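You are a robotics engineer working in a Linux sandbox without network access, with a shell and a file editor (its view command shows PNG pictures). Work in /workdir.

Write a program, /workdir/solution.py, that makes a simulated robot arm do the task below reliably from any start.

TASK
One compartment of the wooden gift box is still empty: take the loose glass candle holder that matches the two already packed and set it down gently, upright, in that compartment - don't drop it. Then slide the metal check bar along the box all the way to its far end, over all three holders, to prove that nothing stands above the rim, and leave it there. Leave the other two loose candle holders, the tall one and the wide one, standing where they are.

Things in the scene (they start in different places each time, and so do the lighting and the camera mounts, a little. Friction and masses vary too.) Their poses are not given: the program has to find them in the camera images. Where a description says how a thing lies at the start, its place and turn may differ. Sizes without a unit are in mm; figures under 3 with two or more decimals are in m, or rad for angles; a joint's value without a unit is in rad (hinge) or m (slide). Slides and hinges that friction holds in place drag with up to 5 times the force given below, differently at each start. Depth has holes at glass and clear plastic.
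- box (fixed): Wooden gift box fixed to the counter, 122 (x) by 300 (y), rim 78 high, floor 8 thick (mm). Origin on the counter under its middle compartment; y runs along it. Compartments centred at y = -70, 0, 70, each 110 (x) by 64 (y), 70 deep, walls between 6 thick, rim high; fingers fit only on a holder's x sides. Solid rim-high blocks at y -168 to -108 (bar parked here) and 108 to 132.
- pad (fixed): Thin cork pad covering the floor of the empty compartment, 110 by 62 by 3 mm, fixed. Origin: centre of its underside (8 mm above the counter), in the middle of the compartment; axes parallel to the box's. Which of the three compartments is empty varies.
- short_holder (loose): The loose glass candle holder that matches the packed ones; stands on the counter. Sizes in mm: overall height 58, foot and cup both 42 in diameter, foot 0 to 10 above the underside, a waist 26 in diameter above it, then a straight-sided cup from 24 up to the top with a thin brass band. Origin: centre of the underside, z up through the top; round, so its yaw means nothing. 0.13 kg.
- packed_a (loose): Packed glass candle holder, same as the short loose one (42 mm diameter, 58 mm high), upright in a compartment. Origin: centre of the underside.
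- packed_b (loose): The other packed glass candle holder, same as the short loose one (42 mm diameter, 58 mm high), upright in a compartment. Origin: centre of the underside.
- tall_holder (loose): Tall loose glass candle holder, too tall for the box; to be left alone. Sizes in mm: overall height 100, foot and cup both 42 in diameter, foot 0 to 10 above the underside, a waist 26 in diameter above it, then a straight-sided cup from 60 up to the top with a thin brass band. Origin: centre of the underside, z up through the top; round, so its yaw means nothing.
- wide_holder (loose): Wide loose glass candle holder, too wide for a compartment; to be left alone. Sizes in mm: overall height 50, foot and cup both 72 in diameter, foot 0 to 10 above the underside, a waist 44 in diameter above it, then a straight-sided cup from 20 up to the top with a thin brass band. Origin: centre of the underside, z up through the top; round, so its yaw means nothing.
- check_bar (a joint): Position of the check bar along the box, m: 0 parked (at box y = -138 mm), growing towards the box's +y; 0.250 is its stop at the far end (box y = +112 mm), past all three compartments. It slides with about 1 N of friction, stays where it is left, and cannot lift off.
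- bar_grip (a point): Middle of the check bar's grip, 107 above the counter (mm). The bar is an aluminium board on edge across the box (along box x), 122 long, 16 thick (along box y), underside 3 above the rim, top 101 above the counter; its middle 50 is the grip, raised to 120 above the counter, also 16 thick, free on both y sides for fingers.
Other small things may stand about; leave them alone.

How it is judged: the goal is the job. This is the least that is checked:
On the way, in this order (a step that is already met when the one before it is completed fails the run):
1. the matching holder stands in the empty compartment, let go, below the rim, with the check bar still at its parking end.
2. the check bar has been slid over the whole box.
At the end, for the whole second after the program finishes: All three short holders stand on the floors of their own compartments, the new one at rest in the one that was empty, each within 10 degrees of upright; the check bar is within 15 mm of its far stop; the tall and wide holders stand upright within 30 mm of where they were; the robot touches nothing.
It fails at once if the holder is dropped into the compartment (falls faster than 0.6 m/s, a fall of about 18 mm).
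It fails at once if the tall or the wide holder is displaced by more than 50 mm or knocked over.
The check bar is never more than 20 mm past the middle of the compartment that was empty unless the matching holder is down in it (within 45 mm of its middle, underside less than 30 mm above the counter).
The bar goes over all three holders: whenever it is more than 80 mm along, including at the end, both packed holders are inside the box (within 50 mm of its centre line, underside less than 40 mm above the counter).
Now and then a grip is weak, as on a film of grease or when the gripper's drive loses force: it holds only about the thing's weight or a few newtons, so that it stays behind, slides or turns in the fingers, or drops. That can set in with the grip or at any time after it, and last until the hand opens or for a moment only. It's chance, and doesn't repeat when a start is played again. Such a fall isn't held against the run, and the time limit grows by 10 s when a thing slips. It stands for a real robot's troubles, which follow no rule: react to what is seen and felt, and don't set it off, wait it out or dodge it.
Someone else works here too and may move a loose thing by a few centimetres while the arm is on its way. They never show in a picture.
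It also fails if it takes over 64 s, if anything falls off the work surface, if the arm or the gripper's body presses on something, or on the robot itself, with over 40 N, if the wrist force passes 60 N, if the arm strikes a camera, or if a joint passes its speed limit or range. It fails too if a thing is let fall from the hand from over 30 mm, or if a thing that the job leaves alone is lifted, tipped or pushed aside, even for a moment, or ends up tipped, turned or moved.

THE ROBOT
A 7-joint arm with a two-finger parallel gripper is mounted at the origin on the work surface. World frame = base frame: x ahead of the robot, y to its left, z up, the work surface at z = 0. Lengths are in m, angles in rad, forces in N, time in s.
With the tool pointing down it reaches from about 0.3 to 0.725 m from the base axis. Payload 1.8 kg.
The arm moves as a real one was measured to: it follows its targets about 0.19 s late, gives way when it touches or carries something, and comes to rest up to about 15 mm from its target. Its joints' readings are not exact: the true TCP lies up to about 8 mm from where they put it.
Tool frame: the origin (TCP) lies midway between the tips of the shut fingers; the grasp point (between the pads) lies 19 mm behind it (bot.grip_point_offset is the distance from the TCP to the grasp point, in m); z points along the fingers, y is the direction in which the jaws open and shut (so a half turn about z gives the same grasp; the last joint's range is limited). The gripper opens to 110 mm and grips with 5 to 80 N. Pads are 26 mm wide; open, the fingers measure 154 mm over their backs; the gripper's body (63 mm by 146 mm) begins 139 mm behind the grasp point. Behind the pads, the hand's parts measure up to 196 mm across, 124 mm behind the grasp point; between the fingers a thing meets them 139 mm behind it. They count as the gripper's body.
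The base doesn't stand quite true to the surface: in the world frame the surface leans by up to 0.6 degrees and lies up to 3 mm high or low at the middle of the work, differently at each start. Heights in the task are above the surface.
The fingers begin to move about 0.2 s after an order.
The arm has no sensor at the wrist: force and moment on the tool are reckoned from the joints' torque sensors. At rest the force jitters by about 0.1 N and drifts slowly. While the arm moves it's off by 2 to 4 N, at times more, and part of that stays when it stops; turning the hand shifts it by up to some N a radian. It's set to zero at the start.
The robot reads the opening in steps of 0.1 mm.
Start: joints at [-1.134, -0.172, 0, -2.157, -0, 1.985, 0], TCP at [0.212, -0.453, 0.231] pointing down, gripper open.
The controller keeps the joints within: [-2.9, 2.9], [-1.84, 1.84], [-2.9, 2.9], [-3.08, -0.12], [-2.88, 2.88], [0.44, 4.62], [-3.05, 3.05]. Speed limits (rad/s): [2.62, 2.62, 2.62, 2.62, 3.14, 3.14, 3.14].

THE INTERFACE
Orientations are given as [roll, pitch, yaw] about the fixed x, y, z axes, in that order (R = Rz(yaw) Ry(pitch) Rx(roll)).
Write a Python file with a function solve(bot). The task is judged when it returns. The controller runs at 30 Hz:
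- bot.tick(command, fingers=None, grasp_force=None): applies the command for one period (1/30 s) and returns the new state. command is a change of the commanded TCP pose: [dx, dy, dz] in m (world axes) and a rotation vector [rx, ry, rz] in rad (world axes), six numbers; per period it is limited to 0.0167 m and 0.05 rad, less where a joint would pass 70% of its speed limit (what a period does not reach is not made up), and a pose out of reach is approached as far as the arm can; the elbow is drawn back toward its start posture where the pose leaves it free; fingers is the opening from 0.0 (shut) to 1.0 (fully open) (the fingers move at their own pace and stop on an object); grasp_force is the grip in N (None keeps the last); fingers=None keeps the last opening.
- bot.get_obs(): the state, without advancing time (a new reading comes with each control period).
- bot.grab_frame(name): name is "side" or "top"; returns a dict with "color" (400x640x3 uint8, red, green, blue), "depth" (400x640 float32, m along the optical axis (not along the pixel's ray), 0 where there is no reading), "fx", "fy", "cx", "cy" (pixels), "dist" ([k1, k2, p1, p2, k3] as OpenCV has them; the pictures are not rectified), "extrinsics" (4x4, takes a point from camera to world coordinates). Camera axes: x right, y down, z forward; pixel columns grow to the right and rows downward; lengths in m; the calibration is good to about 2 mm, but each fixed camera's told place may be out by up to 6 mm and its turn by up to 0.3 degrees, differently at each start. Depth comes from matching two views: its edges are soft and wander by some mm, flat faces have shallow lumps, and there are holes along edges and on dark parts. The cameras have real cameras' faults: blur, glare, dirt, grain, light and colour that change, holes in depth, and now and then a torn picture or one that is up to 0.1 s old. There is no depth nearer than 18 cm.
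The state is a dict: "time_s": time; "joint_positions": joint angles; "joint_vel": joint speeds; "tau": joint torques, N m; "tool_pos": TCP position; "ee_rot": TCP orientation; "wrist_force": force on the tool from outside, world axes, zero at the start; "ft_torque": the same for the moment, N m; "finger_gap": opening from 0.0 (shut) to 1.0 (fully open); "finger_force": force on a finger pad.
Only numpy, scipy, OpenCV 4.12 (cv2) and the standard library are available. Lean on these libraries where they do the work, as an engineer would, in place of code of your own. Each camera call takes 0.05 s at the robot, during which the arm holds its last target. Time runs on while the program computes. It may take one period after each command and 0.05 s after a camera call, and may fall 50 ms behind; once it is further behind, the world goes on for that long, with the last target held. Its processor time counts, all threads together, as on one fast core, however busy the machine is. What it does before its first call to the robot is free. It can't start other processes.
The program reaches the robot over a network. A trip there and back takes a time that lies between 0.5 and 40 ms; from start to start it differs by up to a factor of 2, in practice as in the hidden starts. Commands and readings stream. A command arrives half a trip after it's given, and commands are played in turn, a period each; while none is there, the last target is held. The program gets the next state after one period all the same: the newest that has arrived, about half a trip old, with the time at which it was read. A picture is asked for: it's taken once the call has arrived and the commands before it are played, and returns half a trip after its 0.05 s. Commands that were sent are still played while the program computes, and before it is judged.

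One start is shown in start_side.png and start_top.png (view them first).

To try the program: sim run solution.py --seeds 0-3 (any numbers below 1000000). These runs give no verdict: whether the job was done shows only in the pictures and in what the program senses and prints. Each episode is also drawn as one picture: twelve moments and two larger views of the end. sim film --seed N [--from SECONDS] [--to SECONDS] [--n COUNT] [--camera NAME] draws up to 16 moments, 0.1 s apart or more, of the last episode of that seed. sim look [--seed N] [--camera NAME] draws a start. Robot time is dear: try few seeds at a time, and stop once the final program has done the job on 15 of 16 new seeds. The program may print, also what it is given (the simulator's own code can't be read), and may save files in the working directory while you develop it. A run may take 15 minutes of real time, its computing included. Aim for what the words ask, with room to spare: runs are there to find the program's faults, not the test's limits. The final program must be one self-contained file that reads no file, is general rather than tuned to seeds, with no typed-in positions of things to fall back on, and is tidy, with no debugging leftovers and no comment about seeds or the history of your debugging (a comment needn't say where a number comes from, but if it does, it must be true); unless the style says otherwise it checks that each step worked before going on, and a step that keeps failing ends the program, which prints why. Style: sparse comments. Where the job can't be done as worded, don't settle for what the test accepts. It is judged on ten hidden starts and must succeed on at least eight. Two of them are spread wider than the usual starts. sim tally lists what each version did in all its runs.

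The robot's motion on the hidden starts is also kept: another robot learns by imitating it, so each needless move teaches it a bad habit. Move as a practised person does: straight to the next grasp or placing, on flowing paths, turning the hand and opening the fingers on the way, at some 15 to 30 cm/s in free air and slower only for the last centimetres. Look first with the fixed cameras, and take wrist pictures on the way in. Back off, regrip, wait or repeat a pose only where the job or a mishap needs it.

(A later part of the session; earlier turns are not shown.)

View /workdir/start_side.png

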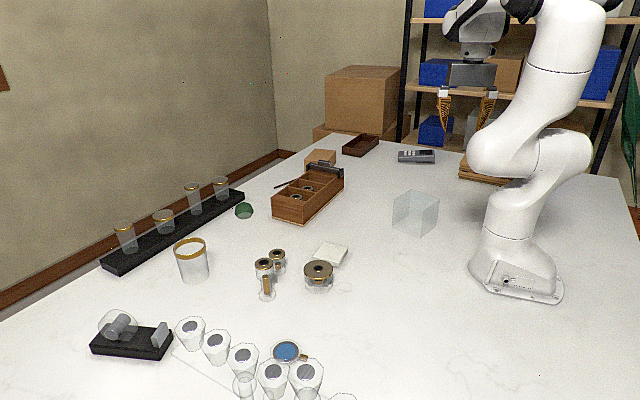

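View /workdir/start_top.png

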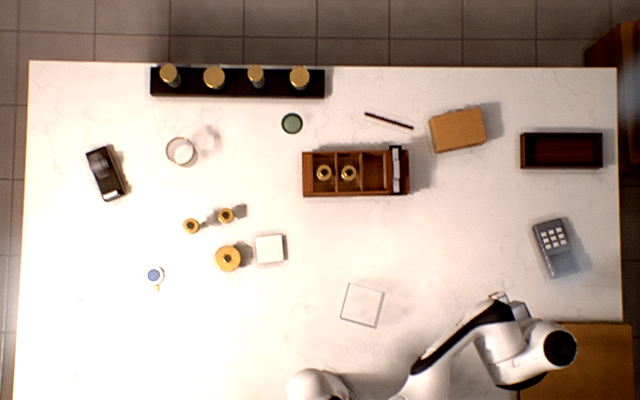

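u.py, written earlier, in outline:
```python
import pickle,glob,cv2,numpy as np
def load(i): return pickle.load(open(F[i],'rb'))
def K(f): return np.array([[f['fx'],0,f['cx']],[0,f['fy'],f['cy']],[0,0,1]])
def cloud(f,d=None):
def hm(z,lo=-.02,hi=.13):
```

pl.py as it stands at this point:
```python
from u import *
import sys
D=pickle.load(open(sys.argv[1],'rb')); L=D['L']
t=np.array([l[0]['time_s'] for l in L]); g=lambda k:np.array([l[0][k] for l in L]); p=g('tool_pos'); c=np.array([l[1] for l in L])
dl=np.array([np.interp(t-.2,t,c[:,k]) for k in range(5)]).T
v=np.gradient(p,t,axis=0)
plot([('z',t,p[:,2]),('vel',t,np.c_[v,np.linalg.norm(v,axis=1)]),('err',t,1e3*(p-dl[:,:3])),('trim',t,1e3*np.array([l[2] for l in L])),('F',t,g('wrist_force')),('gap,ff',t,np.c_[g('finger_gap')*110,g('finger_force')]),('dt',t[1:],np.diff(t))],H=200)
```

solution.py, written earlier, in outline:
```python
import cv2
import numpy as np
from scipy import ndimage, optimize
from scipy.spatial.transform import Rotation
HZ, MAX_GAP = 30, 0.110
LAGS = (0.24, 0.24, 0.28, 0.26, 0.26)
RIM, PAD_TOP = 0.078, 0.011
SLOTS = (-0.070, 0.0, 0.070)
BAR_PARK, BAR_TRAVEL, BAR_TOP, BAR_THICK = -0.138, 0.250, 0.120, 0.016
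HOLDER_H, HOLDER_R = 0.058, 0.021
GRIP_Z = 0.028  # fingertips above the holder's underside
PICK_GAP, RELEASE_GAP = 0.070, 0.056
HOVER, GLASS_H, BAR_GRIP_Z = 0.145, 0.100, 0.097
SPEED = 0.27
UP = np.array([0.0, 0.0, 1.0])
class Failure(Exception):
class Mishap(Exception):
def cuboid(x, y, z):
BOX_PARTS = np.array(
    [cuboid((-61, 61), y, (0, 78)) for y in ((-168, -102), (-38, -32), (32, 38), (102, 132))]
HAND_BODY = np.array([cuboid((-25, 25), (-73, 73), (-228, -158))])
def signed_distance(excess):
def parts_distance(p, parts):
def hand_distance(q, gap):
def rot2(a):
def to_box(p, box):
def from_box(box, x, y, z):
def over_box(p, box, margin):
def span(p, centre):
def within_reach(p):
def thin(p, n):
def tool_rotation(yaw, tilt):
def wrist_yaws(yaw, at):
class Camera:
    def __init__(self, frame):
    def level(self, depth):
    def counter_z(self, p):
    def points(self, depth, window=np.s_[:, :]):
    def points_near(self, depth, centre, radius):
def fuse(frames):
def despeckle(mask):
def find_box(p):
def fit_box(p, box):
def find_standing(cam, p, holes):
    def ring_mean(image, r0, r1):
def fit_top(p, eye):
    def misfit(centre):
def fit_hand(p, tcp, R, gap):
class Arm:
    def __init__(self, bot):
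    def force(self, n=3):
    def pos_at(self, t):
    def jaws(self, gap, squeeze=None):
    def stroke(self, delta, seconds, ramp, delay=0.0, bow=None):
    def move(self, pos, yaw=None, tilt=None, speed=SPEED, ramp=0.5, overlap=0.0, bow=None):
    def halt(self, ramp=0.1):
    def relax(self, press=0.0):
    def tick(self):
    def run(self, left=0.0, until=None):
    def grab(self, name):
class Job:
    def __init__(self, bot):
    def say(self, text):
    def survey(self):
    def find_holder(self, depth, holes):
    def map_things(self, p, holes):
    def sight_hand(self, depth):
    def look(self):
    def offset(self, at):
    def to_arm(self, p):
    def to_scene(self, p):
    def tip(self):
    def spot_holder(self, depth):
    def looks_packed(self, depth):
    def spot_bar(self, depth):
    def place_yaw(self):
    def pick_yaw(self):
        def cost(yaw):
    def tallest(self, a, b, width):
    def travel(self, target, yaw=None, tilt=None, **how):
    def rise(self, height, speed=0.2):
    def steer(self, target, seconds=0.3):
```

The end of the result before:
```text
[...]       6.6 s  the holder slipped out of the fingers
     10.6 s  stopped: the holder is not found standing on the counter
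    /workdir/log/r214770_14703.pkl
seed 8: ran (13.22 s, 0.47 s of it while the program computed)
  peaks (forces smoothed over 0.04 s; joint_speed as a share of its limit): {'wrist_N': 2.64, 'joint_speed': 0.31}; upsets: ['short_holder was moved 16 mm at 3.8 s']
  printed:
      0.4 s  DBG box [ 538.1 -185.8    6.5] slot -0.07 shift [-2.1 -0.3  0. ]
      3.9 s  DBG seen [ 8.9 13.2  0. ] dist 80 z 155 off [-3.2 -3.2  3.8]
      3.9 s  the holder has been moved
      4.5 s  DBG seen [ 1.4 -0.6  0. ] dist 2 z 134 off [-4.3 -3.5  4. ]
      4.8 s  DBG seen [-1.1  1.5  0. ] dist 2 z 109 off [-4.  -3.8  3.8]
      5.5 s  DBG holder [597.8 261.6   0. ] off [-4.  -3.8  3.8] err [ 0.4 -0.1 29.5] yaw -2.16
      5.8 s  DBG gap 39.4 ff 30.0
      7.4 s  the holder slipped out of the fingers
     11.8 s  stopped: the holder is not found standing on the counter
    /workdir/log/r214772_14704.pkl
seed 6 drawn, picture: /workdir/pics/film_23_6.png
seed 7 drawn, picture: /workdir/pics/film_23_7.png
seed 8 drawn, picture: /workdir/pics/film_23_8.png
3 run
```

```bash
cd /workdir; cat > v.py <<'E'
from u import *
import solution as S
rows=[]
for fn in sorted(glob.glob('log/r21477*')):
    D=pickle.load(open(fn,'rb')); T=[f for n,f,o in D['F'] if n=='top']; cam=S.Camera(T[0]); d,h=S.fuse(T[-4:]); cam.level(d); z=cam.points(d)[...,2]; z[h>.7]=np.nan
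    sl=np.s_[90:330,140:460]; sd=[f for n,f,o in D['F'] if n=='side'][-1]
    rows.append(np.hstack([cv2.resize(a,(640,480),interpolation=0) for a in (T[-1]['color'][sl][...,::-1],hm(z,0,.08)[sl],sd['color'][160:310,200:400,::-1])]))
cv2.imwrite('m.png',np.vstack(rows))
E
python3 v.py
```

View /workdir/m.png

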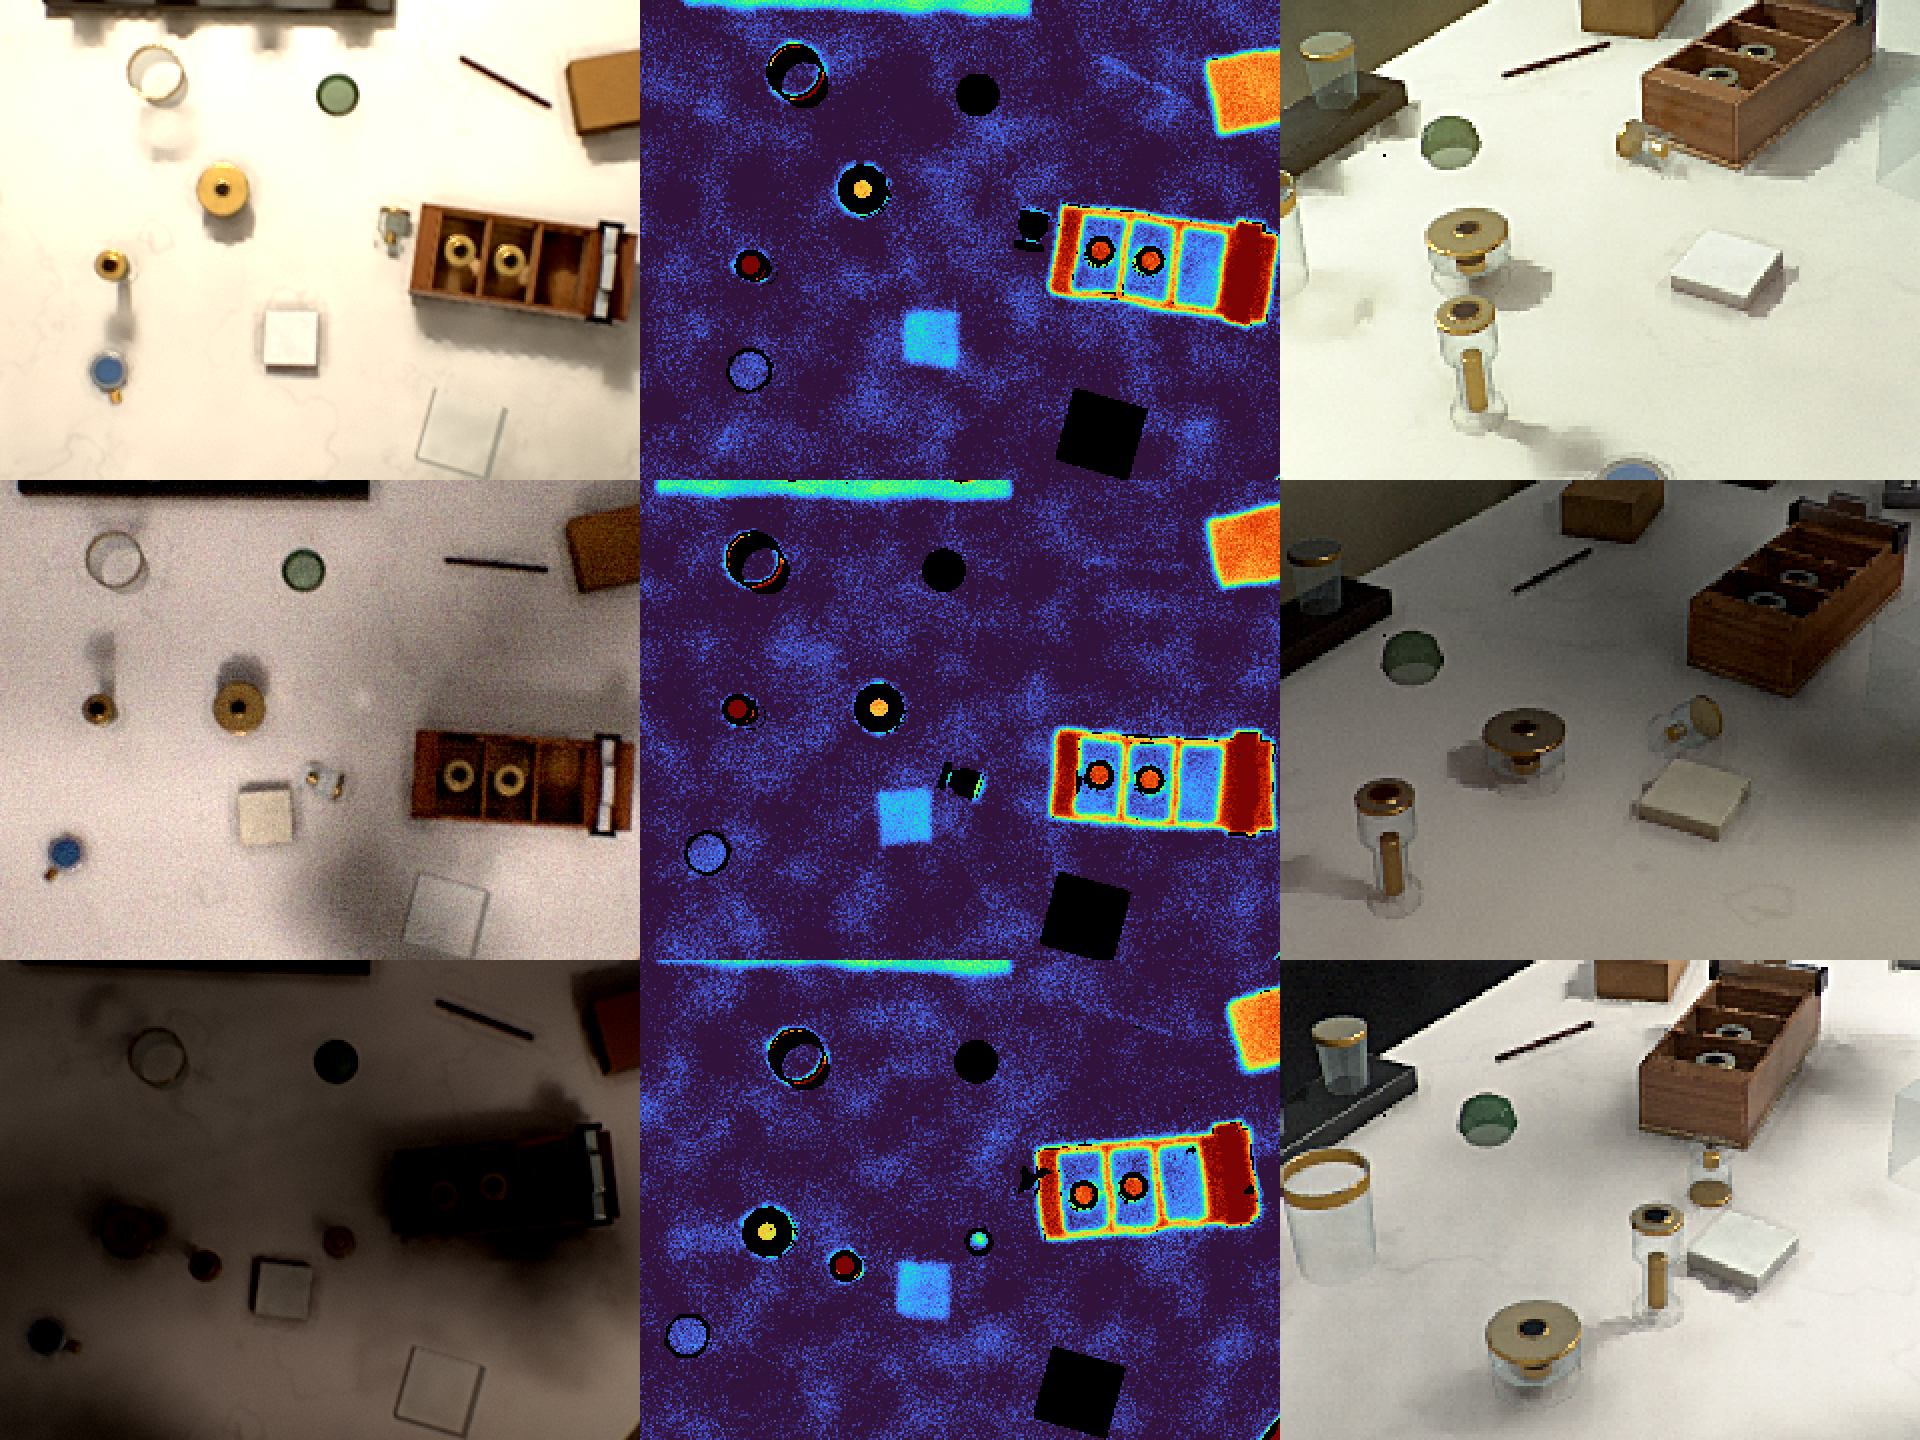

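```bash
cd /workdir; cat solution.py wrap.txt > dev.py; sim run dev.py --seeds 9-20 > o1.txt; grep -v "drawn" o1.txt | grep -v printed | cut -c1-220
```

```text
seed 9: ran (18.12 s, 0.28 s of it while the program computed)
  peaks (forces smoothed over 0.04 s; joint_speed as a share of its limit): {'wrist_N': 10.46, 'joint_speed': 0.48}; upsets: ['short_holder was moved 22 mm at 3.8 s']
      0.4 s  DBG box [ 461.9 -257.     6.8] slot 0.00 shift [-2.2  4.8  0. ]
      3.9 s  DBG seen [-22.6 -11.6   0. ] dist 84 z 150 off [ 3.2  6.5 -7.7]
      3.9 s  the holder has been moved
      4.4 s  DBG seen [-0.7 -0.4  0. ] dist 19 z 130 off [ 0.7  6.5 -6.8]
      4.7 s  DBG seen [-0.1 -0.3  0. ] dist 8 z 108 off [ 0.8  5.4 -7.7]
      5.4 s  DBG holder [505.1 287.9   0. ] off [ 0.8  5.4 -7.7] err [-2.3  0.1 29.1] yaw -1.45
      5.7 s  DBG gap 39.4 ff 33.8
     10.4 s  DBG felt True err [0.3 0.1 3.5] off [10.3  7.2 -5.7]
     11.9 s  DBG packed True
     13.6 s  DBG gap 15.2 ff 11.6
     15.7 s  DBG bar stop True [  1.7 109.6  97.7]
     16.8 s  DBG bar seen 110.4
     16.8 s  done
    /workdir/log/r214815_18555.pkl
seed 10: ran (17.43 s, 0.33 s of it while the program computed)
  peaks (forces smoothed over 0.04 s; joint_speed as a share of its limit): {'wrist_N': 7.11, 'joint_speed': 0.44}
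      0.4 s  DBG box [638.9 -58.8  -9. ] slot -0.07 shift [-2.2  3.1  0. ]
      3.7 s  DBG seen [ 0.  -0.3  0. ] dist 88 z 159 off [-2.5  8.4 -1. ]
      4.2 s  DBG seen [-0.9  1.3  0. ] dist 5 z 144 off [-3.4  9.7 -0.5]
      4.5 s  DBG seen [-0.8 -0.9  0. ] dist 8 z 110 off [-3.4  9.6 -0.5]
      5.2 s  DBG holder [369.2 308.6   0. ] off [-3.4  9.6 -0.5] err [-2.   1.5 30.3] yaw -1.73
      5.5 s  DBG gap 39.4 ff 30.0
      9.8 s  DBG felt True err [-0.  -0.2  0.5] off [-0.  12.1 -3.6]
     11.3 s  DBG packed True
     13.0 s  DBG gap 15.2 ff 11.6
     14.9 s  DBG bar stop True [  2.  108.4  95. ]
     16.1 s  DBG bar seen 109.6
     16.1 s  done
    /workdir/log/r214814_18556.pkl
seed 11: ran (15.93 s, 0.38 s of it while the program computed)
  peaks (forces smoothed over 0.04 s; joint_speed as a share of its limit): {'wrist_N': 10.57, 'joint_speed': 0.53}
      0.4 s  DBG box [ 581.4 -104.7  -12.1] slot 0.07 shift [13.8 -1.1  0. ]
      3.3 s  DBG seen [1.3 1.8 0. ] dist 84 z 160 off [6.5 0.2 3.4]
      3.7 s  DBG seen [-0.6 -0.7  0. ] dist 5 z 142 off [6.  1.9 3.4]
      4.1 s  DBG seen [-0.2  0.8  0. ] dist 10 z 109 off [6.2 0.8 3.4]
      4.7 s  DBG holder [513.2 114.2   0. ] off [6.2 0.8 3.4] err [-0.5  2.2 29.7] yaw -1.78
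      5.1 s  DBG gap 39.4 ff 33.5
      8.2 s  DBG felt True err [0.5 1.  0.7] off [6.5 1.  3.3]
      9.7 s  DBG packed True
     11.4 s  DBG gap 15.2 ff 11.7
     13.4 s  DBG bar stop True [  0.8 109.6  95.2]
     14.5 s  DBG bar seen 109.1
     14.5 s  done
    /workdir/log/r214814_18558.pkl
seed 12: ran (16.09 s, 0.34 s of it while the program computed)
  peaks (forces smoothed over 0.04 s; joint_speed as a share of its limit): {'wrist_N': 8.72, 'joint_speed': 0.53}
      0.4 s  DBG box [609.2 -81.   -8.1] slot 0.07 shift [-2.1  4.4  0. ]
      3.2 s  DBG seen [ 1.3 -2.9  0. ] dist 90 z 174 off [-3.3 14.5 20. ]
      3.7 s  DBG seen [ 1.9 -2.   0. ] dist 6 z 151 off [-1.3  9.2 16.6]
      4.0 s  DBG seen [-1.5  0.2  0. ] dist 8 z 107 off [-0.5  8.9 16.6]
      4.7 s  DBG holder [414.3 152.1   0. ] off [-0.5  8.9 16.6] err [-1.1  1.2 30.7] yaw -1.71
      5.0 s  DBG gap 39.3 ff 33.9
      8.4 s  DBG felt True err [-0.3 -0.4 -1. ] off [ 0.6 11.7  5.8]
     10.1 s  DBG packed True
     11.7 s  DBG gap 15.1 ff 11.7
     13.6 s  DBG bar stop True [  1.5 109.8  96.7]
     14.7 s  DBG bar seen 108.6
     14.7 s  done
    /workdir/log/r214817_18560.pkl
seed 13: ran (17.12 s, 0.39 s of it while the program computed)
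  peaks (forces smoothed over 0.04 s; joint_speed as a share of its limit): {'wrist_N': 8.3, 'joint_speed': 0.48}; upsets: ['short_holder was moved 32 mm at 3.4 s']
      0.4 s  DBG box [ 573.5 -110.8   -6.4] slot 0.00 shift [-13.4 -10.7   0. ]
      3.9 s  DBG seen [-15.9 -24.9   0. ] dist 78 z 156 off [1.3 0.8 1.4]
      3.9 s  the holder has been moved
      4.3 s  DBG seen [ 2.4 -0.9  0. ] dist 19 z 134 off [-0.1 -0.9  1.2]
      4.7 s  DBG seen [-3.3  2.   0. ] dist 7 z 109 off [ 0.6 -0.5  1.4]
      5.3 s  DBG holder [598.7 219.5   0. ] off [ 0.6 -0.5  1.4] err [-1.9  0.3 29.8] yaw -1.68
      5.7 s  DBG gap 39.4 ff 30.0
      9.3 s  DBG felt True err [1.5 0.8 1.1] off [ 3.  -1.2  1.3]
     10.9 s  DBG packed True
     12.6 s  DBG gap 15.2 ff 12.0
     14.6 s  DBG bar stop True [  2.4 109.3  96.3]
     15.7 s  DBG bar seen 111.1
     15.7 s  done
    /workdir/log/r214837_20996.pkl
seed 14: ran (17.35 s, 0.38 s of it while the program computed)
  peaks (forces smoothed over 0.04 s; joint_speed as a share of its limit): {'wrist_N': 8.3, 'joint_speed': 0.45}
      0.4 s  DBG box [573.7 -17.2   8.8] slot -0.07 shift [ 2.1 -5.7  0. ]
      3.8 s  DBG seen [3.5 3.3 0. ] dist 89 z 159 off [0.4 1.4 2.5]
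      4.3 s  DBG seen [0.3 1.9 0. ] dist 3 z 138 off [-0.3  3.   2.1]
      4.6 s  DBG seen [ 1.8 -1.6  0. ] dist 4 z 104 off [-0.6  2.8  2.5]
      5.3 s  DBG holder [539.1 283.2   0. ] off [-0.6  2.8  2.5] err [-0.2  0.8 30. ] yaw -1.42
      5.6 s  DBG gap 39.4 ff 33.4
      9.6 s  DBG felt True err [ 0.6  0.3 -0.5] off [3.3 4.3 1.7]
     11.2 s  DBG packed True
     12.8 s  DBG gap 15.2 ff 11.6
     14.8 s  DBG bar stop True [  0.1 110.3  96.1]
     16.0 s  DBG bar seen 111.4
     16.0 s  done
    /workdir/log/r214838_21019.pkl
seed 15: ran (16.35 s, 0.28 s of it while the program computed)
  peaks (forces smoothed over 0.04 s; joint_speed as a share of its limit): {'wrist_N': 9.45, 'joint_speed': 0.5}
      0.4 s  DBG box [517.9  -4.3 -11.8] slot 0.00 shift [-2.2 -1.4  0. ]
      3.6 s  DBG seen [ 1.8 -0.6  0. ] dist 82 z 157 off [-1.5  8.1 -0.8]
      4.1 s  DBG seen [-2.   1.3  0. ] dist 2 z 136 off [-4.3  6.3 -1.1]
      4.5 s  DBG seen [ 2.1 -0.6  0. ] dist 1 z 106 off [-5.5  5.7 -1.1]
      5.1 s  DBG holder [600.8 193.8   0. ] off [-5.5  5.7 -1.1] err [ 0.4  0.5 29. ] yaw -1.78
      5.5 s  DBG gap 39.4 ff 33.6
      8.7 s  DBG felt True err [ 2.1  1.9 -0.9] off [-3.3  5.8 -1.4]
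     10.2 s  DBG packed True
     11.9 s  DBG gap 15.2 ff 11.7
     13.9 s  DBG bar stop True [  0.4 109.8  92.8]
     15.0 s  DBG bar seen 109.5
     15.0 s  done
    /workdir/log/r214839_21054.pkl
seed 16: ran (17.82 s, 0.4 s of it while the program computed)
  peaks (forces smoothed over 0.04 s; joint_speed as a share of its limit): {'wrist_N': 6.64, 'joint_speed': 0.52}; upsets: ['short_holder was moved 20 mm at 3.7 s']
      0.4 s  DBG box [606.  -93.   -3.7] slot 0.07 shift [7.5 2.9 0. ]
      4.2 s  DBG seen [17.7 -2.7  0. ] dist 78 z 159 off [-1.1  0.3  3.9]
      4.2 s  the holder has been moved
      4.7 s  DBG seen [0.8 0.2 0. ] dist 15 z 139 off [-2.3 -0.3  3.8]
      5.0 s  DBG seen [-0.6  0.9  0. ] dist 2 z 104 off [-2.2 -1.4  3.9]
      5.7 s  DBG holder [572.3 370.1   0. ] off [-2.2 -1.4  3.9] err [ 3.1  0.2 30.1] yaw -1.64
      6.0 s  DBG gap 39.4 ff 33.5
     10.1 s  DBG felt True err [0.7 0.9 2.1] off [1.3 0.5 3.8]
     11.7 s  DBG packed True
     13.3 s  DBG gap 15.2 ff 11.6
     15.2 s  DBG bar stop True [  1.9 109.4  94. ]
     16.4 s  DBG bar seen 110.6
     16.4 s  done
    /workdir/log/r214844_21167.pkl
seed 17: ran (16.71 s, 0.39 s of it while the program computed)
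  peaks (forces smoothed over 0.04 s; joint_speed as a share of its limit): {'wrist_N': 7.71, 'joint_speed': 0.53}
      0.3 s  DBG box [ 517.1 -140.7   -3.6] slot 0.07 shift [ 4.4 -4.   0. ]
      3.8 s  DBG seen [-1.3  0.8  0. ] dist 83 z 157 off [-3.7  4.7  7.7]
      4.2 s  DBG seen [ 2.2 -1.1  0. ] dist 3 z 137 off [-4.6  5.8  7. ]
      4.6 s  DBG seen [1.  0.3 0. ] dist 1 z 105 off [-4.6  5.7  7. ]
      5.2 s  DBG holder [637.9 213.2   0. ] off [-4.6  5.7  7. ] err [ 1.5 -0.6 29.9] yaw -1.63
      5.6 s  DBG gap 39.4 ff 30.0
      9.1 s  DBG felt True err [1.8 0.3 1. ] off [-1.2  6.7  7. ]
     10.7 s  DBG packed None
     12.3 s  DBG gap 15.1 ff 11.7
     14.2 s  DBG bar stop True [  0.7 109.9  96.7]
     15.3 s  DBG bar seen 110.2
     15.3 s  done
    /workdir/log/r214860_24308.pkl
seed 18: ran (17.35 s, 0.28 s of it while the program computed)
  peaks (forces smoothed over 0.04 s; joint_speed as a share of its limit): {'wrist_N': 8.31, 'joint_speed': 0.54}; upsets: ['short_holder was moved 35 mm at 3.6 s']
      0.4 s  DBG box [ 479.6 -138.3  -11.4] slot 0.07 shift [-1.8 -2.3  0. ]
      3.8 s  DBG seen [32.1 18.3  0. ] dist 89 z 161 off [-0.9  3.6 -0.6]
      3.8 s  the holder has been moved
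      4.3 s  DBG seen [-1.8  1.1  0. ] dist 13 z 146 off [-0.9  6.4  0.3]
      4.6 s  DBG seen [ 1.1 -2.5  0. ] dist 5 z 102 off [-3.2  5.3 -0.2]
      5.3 s  DBG holder [537.7 302.7   0. ] off [-3.2  5.3 -0.2] err [ 0.4  1.1 31.3] yaw -1.77
      5.6 s  DBG gap 39.4 ff 30.0
      9.7 s  DBG felt True err [ 1.6  0.1 -0.1] off [ 1.3  5.4 -3. ]
     11.3 s  DBG packed True
     12.9 s  DBG gap 15.2 ff 11.7
     14.9 s  DBG bar stop True [ -3.4 108.8  93.9]
     16.1 s  DBG bar seen 109.6
     16.1 s  done
    /workdir/log/r214862_24338.pkl
seed 19: ran (16.92 s, 0.27 s of it while the program computed)
  peaks (forces smoothed over 0.04 s; joint_speed as a share of its limit): {'wrist_N': 11.82, 'joint_speed': 0.54}
      0.4 s  DBG box [ 420.8 -194.6  -11.1] slot 0.07 shift [-2.3 -3.9  0. ]
      3.7 s  DBG seen [0.9 2.9 0. ] dist 85 z 161 off [ 5.2  2.8 -0.6]
      4.1 s  DBG seen [-0.3  1.2  0. ] dist 3 z 139 off [3.9 4.2 0.2]
      4.5 s  DBG seen [ 1.2 -0.4  0. ] dist 3 z 105 off [3.9 4.2 0.2]
      5.1 s  DBG holder [580.9 225.4   0. ] off [3.9 4.2 0.2] err [-0.2  0.8 30. ] yaw -2.11
      5.5 s  DBG gap 39.4 ff 33.4
      9.1 s  DBG felt True err [ 0.4 -1.6  1.6] off [9.  2.1 0.1]
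     10.7 s  DBG packed True
     12.4 s  DBG gap 15.2 ff 11.7
     14.5 s  DBG bar stop True [  2.3 108.7  96. ]
     15.6 s  DBG bar seen 109.8
     15.6 s  done
    /workdir/log/r214862_24394.pkl
seed 20: ran (16.6 s, 0.31 s of it while the program computed)
  peaks (forces smoothed over 0.04 s; joint_speed as a share of its limit): {'wrist_N': 10.5, 'joint_speed': 0.46}; upsets: ['short_holder was moved 26 mm at 2.8 s']
      0.4 s  DBG box [ 468.  -108.7    0.6] slot -0.07 shift [ 7.  10.4  0. ]
      3.3 s  DBG seen [-21.5  13.    0. ] dist 91 z 156 off [3.3 3.9 3.7]
      3.3 s  the holder has been moved
      3.7 s  DBG seen [-0.1 -1.   0. ] dist 15 z 140 off [ 1.8 -1.3  5.9]
      4.0 s  DBG seen [-1.6  3.2  0. ] dist 12 z 111 off [2.8 3.3 5.9]
      4.7 s  DBG holder [529.2 118.5   0. ] off [2.8 3.3 5.9] err [-0.7  0.1 29.9] yaw -1.56
      5.0 s  DBG gap 39.4 ff 30.0
      8.8 s  DBG felt True err [ 1.2 -0.6 -2.2] off [4.7 3.5 3.6]
     10.4 s  DBG packed None
     12.0 s  DBG gap 15.2 ff 11.9
     14.1 s  DBG bar stop True [  1.  110.   96.2]
     15.3 s  DBG bar seen 110.1
     15.3 s  done
    /workdir/log/r214865_25380.pkl
12 run
```

```bash
cd /workdir; cat > v.py <<'E'
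from u import *
np.set_printoptions(precision=1,suppress=True,linewidth=200)
for fn in sorted(glob.glob('log/r2148*')):
    D=pickle.load(open(fn,'rb')); ff=np.array([l[0]['finger_force'] for l in D['L']]); g=np.array([l[0]['finger_gap']*110 for l in D['L']])
    h=np.where((abs(g-39.4)<1)&(ff>0))[0][2:-2]
    o=np.array([s[1] for s in D['sight']])*1e3
    print(fn,len(o),sum(n=='side' for n,f,_ in D['F'])-2,'ff',ff[h].min().round(1),'t',D['L'][0][0]['time_s']);print(o.T)
E
python3 v.py; python3 pl.py log/r214817_18560.pkl
```

View /workdir/m.png

```text
log/r214814_18556.pkl 10 11 ff 30.0 t 0.6833
[[ 5.2 -2.5 -3.4 -3.9 -3.6 -0.6 -0.   2.5  1.2  0.1]
 [ 8.7  8.4  9.7  9.6  9.4 11.4 12.1 12.4 12.9 13.1]
 [-4.7 -1.  -0.5  0.4 -0.9 -4.3 -3.6 -4.7 -6.3 -3.2]]
log/r214814_18558.pkl 11 11 ff 29.8 t 0.7
[[12.4  6.5  6.   6.2  5.   6.5  7.3  9.  10.3 10.4  7.4]
 [-3.3  0.2  1.9  0.8 -0.4 -0.6  1.   1.9 -1.8  1.4  3. ]
 [ 3.3  3.4  3.4  4.8  3.1  3.3  2.6  2.3  2.4 -0.3  5.3]]
log/r214815_18555.pkl 11 11 ff 30.0 t 0.6917
[[ 10.9   3.2   0.7   0.8   1.8   8.4  10.3   6.8   9.5  10.3   8.2]
 [  2.3   6.5   6.5   5.4   5.9   5.    7.2   5.1   6.9   8.7   5.9]
 [  1.7  -7.7  -6.8  -7.8  -6.9  -5.7  -8.7 -12.5 -11.  -12.7  -8.4]]
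log/r214817_18560.pkl 11 11 ff 29.9 t 0.6917
[[ 7.4 -3.3 -1.3 -0.5  0.6 -0.6  1.1  5.6  3.3  3.8  0.8]
 [ 8.5 14.5  9.2  8.9  7.6 11.2 11.7 13.7 11.5 12.6 12.4]
 [ 3.6 20.  16.6  6.5  7.7  5.   5.8  5.4  5.   4.7  7.6]]
log/r214837_20996.pkl 11 11 ff 30.0 t 0.7
[[ 6.8  1.3 -0.1  0.6  1.4  3.   3.4  0.7  4.7  2.9  3. ]
 [-4.9  0.8 -0.9 -0.5 -0.9  1.  -1.2 -3.7 -0.5  0.3 -0.9]
 [ 2.3  1.4  1.2  2.5  0.   2.2  1.3  1.7  0.8  0.  -0.1]]
log/r214838_21019.pkl 11 11 ff 30.0 t 0.7
[[ 8.5  0.4 -0.3 -0.6  0.2  4.3  3.3  4.9  6.3  4.6  2.6]
 [ 1.3  1.4  3.   2.8  3.   6.5  4.3  5.   5.8  4.7  5.2]
 [ 1.7  2.5  2.1  2.8  1.7  1.7  1.5 -0.1  1.7  2.   2.4]]
log/r214839_21054.pkl 11 11 ff 30.0 t 0.6917
[[ 0.7 -1.5 -4.3 -5.5 -4.2 -4.1 -3.3 -6.4 -1.2 -2.  -3. ]
 [ 5.1  8.1  6.3  5.7  5.   5.6  5.8  5.1  6.7  6.7  6.9]
 [ 0.8 -0.8 -1.1 -1.8 -1.1 -1.6 -1.4 -0.7 -0.8 -3.2 -1.5]]
log/r214844_21167.pkl 11 11 ff 12.2 t 0.7167
[[ 6.1 -1.1 -2.3 -2.2 -0.7  1.3  2.4  0.3  3.7  3.8  1.3]
 [-1.3  0.3 -0.3 -1.4 -0.8  0.7  0.5 -0.1  2.1  2.2  1.2]
 [ 1.6  3.9  3.8  4.1  3.5  2.1  4.4  2.9  4.6  1.5  2.6]]
log/r214860_24308.pkl 11 11 ff 30.0 t 0.6917
[[ 3.3 -3.7 -4.6 -4.6 -5.5  1.4 -1.2 -3.2  0.6  0.9 -0.6]
 [ 5.6  4.7  5.8  5.7  5.9 16.5  6.7 12.5  8.2  7.9  7.6]
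 [ 6.8  7.7  7.   7.   4.9  6.1  7.8  7.1  7.   6.9  6.4]]
log/r214862_24338.pkl 11 11 ff 29.9 t 0.6833
[[ 5.7 -0.9 -2.3 -3.2 -1.7  1.3  2.  -0.4  3.6  4.7  2.6]
 [ 1.8  3.6  6.4  5.3  5.8  8.5  5.4  6.2  5.9  7.4  6.6]
 [-4.2 -0.6  0.3 -0.2 -1.9 -3.  -3.1 -3.6 -1.7 -4.7 -2.8]]
log/r214862_24394.pkl 11 11 ff 30.0 t 0.6583
[[11.9  5.2  3.9  3.9  5.   8.   9.   4.5  9.6 10.9  9. ]
 [-0.1  2.8  4.2  4.2  3.8  4.4  2.1  2.3  3.6  2.7  4.7]
 [-2.3 -0.6  0.2  0.3 -2.3  0.1  0.8  1.1  0.2 -0.8  0. ]]
log/r214865_25380.pkl 11 11 ff 30.0 t 0.7
[[ 9.8  3.3  1.8  2.8  2.8  5.6  4.7  3.7  6.9  5.6  4.2]
 [ 3.1  3.9 -1.3  3.3  2.3  5.7  3.5  2.6  8.5  5.   4.9]
 [ 6.8  3.7  5.9  6.4  5.1  3.   3.6  3.4  6.   5.1  4.9]]
```

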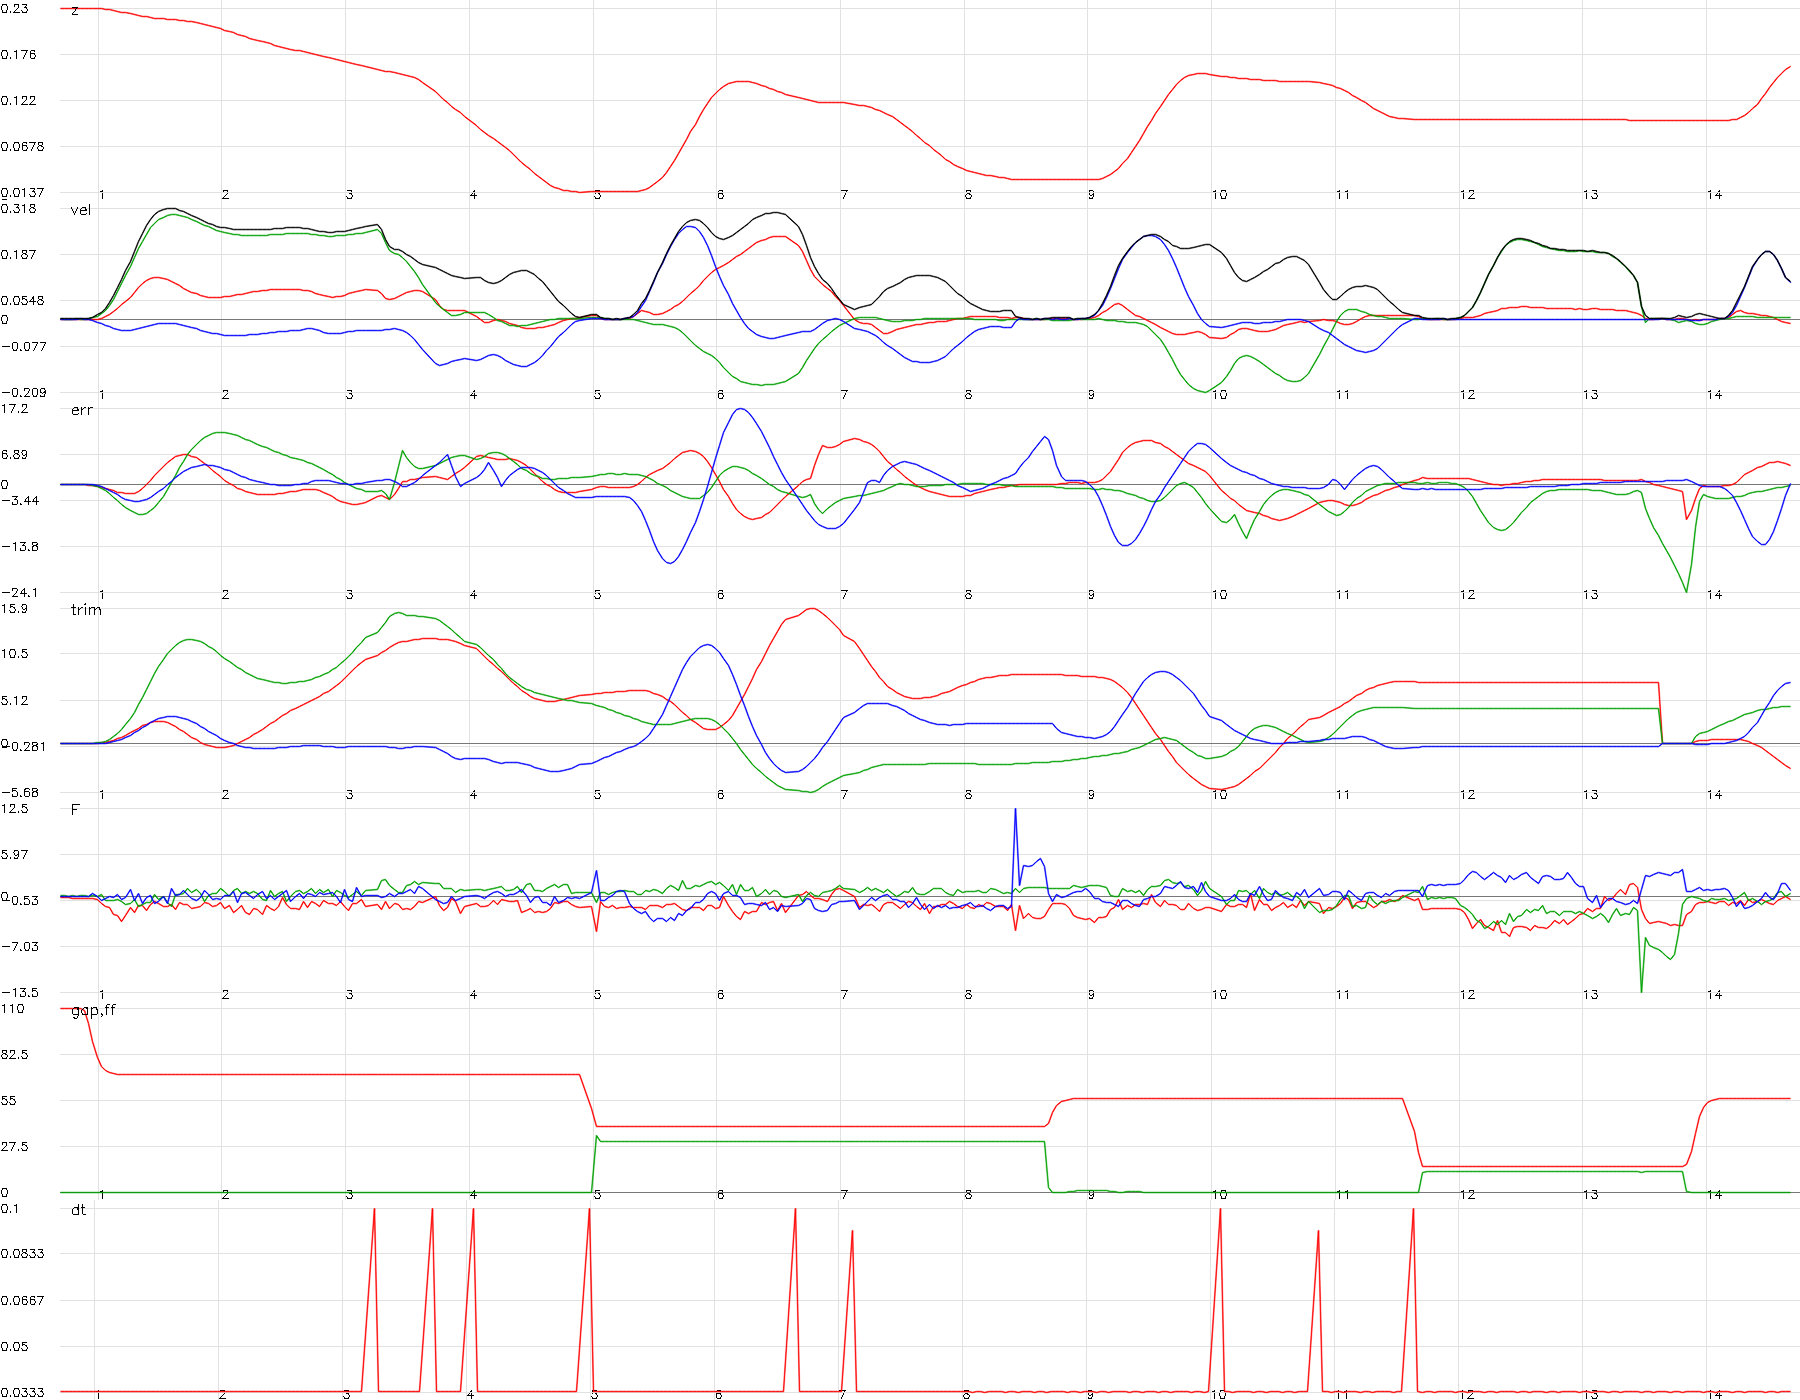

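```bash
cd /workdir; cat > v.py <<'E'
from u import *
import solution as S
from scipy import optimize, signal
from scipy.spatial.transform import Rotation as Ro
np.set_printoptions(precision=1,suppress=True,linewidth=200)
segs=[]
for fn in sorted(glob.glob('log/r2148*')):
    D=pickle.load(open(fn,'rb')); L=D['L']; ff=np.array([l[0]['finger_force'] for l in L]); g=np.array([l[0]['finger_gap']*110 for l in L]); t=np.array([l[0]['time_s'] for l in L])
    print(fn,'open ff max',ff[(abs(g-56)<1.5)&(t>7)].max().round(2))
    if '21167' in fn:
        h=np.where((abs(g-39.4)<1)&(ff<28))[0]; print(t[h],ff[h],g[h])
    c=np.array([l[1][:3]+l[2] for l in L]); p=np.array([l[0]['tool_pos'] for l in L]); k=t<t[-1]-3.5
    tt=np.arange(t[0],t[k][-1],1/120); tprev=t-1/30
    segs.append((c[np.searchsorted(tprev,tt,'right')-1],np.array([np.interp(tt,t,p[:,a]) for a in range(3)]).T,tt))
for a in range(3):
    def res(v):
        out=[]
        for c,p,tt in segs:
            b,A=signal.bilinear([v[1]**2],[1,2*v[2]*v[1],v[1]**2],120); y=signal.lfilter(b,A,np.interp(tt-v[0],tt,c[:,a])-c[0,a])+c[0,a]
            e=(p[:,a]-y)[::4]; out.append(e[6:]-e[:-6])
        return np.concatenate(out)*1e3
    r=optimize.least_squares(res,[.1,15,.8],loss='soft_l1',diff_step=1e-2); print(a,r.x.round(3).tolist(),r.fun.std(), res([.19,60,.8]).std())
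D=pickle.load(open('log/r214817_18560.pkl','rb')); Fs=[(f,o) for n,f,o in D['F'] if n=='side']
cv2.imwrite('m.png',np.vstack([np.hstack([f['color'][...,::-1],hm(np.where(f['depth']>0,f['depth'],np.nan),.6,1.1)]) for f,o in Fs[3:5]]))
E
python3 v.py
```

View /workdir/m.png

```text
log/r214814_18556.pkl open ff max 0.17
log/r214814_18558.pkl open ff max 0.17
log/r214815_18555.pkl open ff max 0.15
log/r214817_18560.pkl open ff max 0.95
log/r214837_20996.pkl open ff max 0.0
log/r214838_21019.pkl open ff max 0.15
log/r214839_21054.pkl open ff max 0.0
log/r214844_21167.pkl open ff max 0.13
[ 6.2 10.3] [12.2  6. ] [39.8 40.4]
log/r214860_24308.pkl open ff max 0.0
log/r214862_24338.pkl open ff max 0.0
log/r214862_24394.pkl open ff max 0.02
log/r214865_25380.pkl open ff max 0.0
0 [0.141, 16.269, 0.841] 2.3399358572125664 2.413338598761912
1 [0.108, 9.766, 0.508] 1.5725507947811976 2.228376921215489
2 [0.13, 9.898, 0.537] 2.0502090818147827 3.2575114382358006
```

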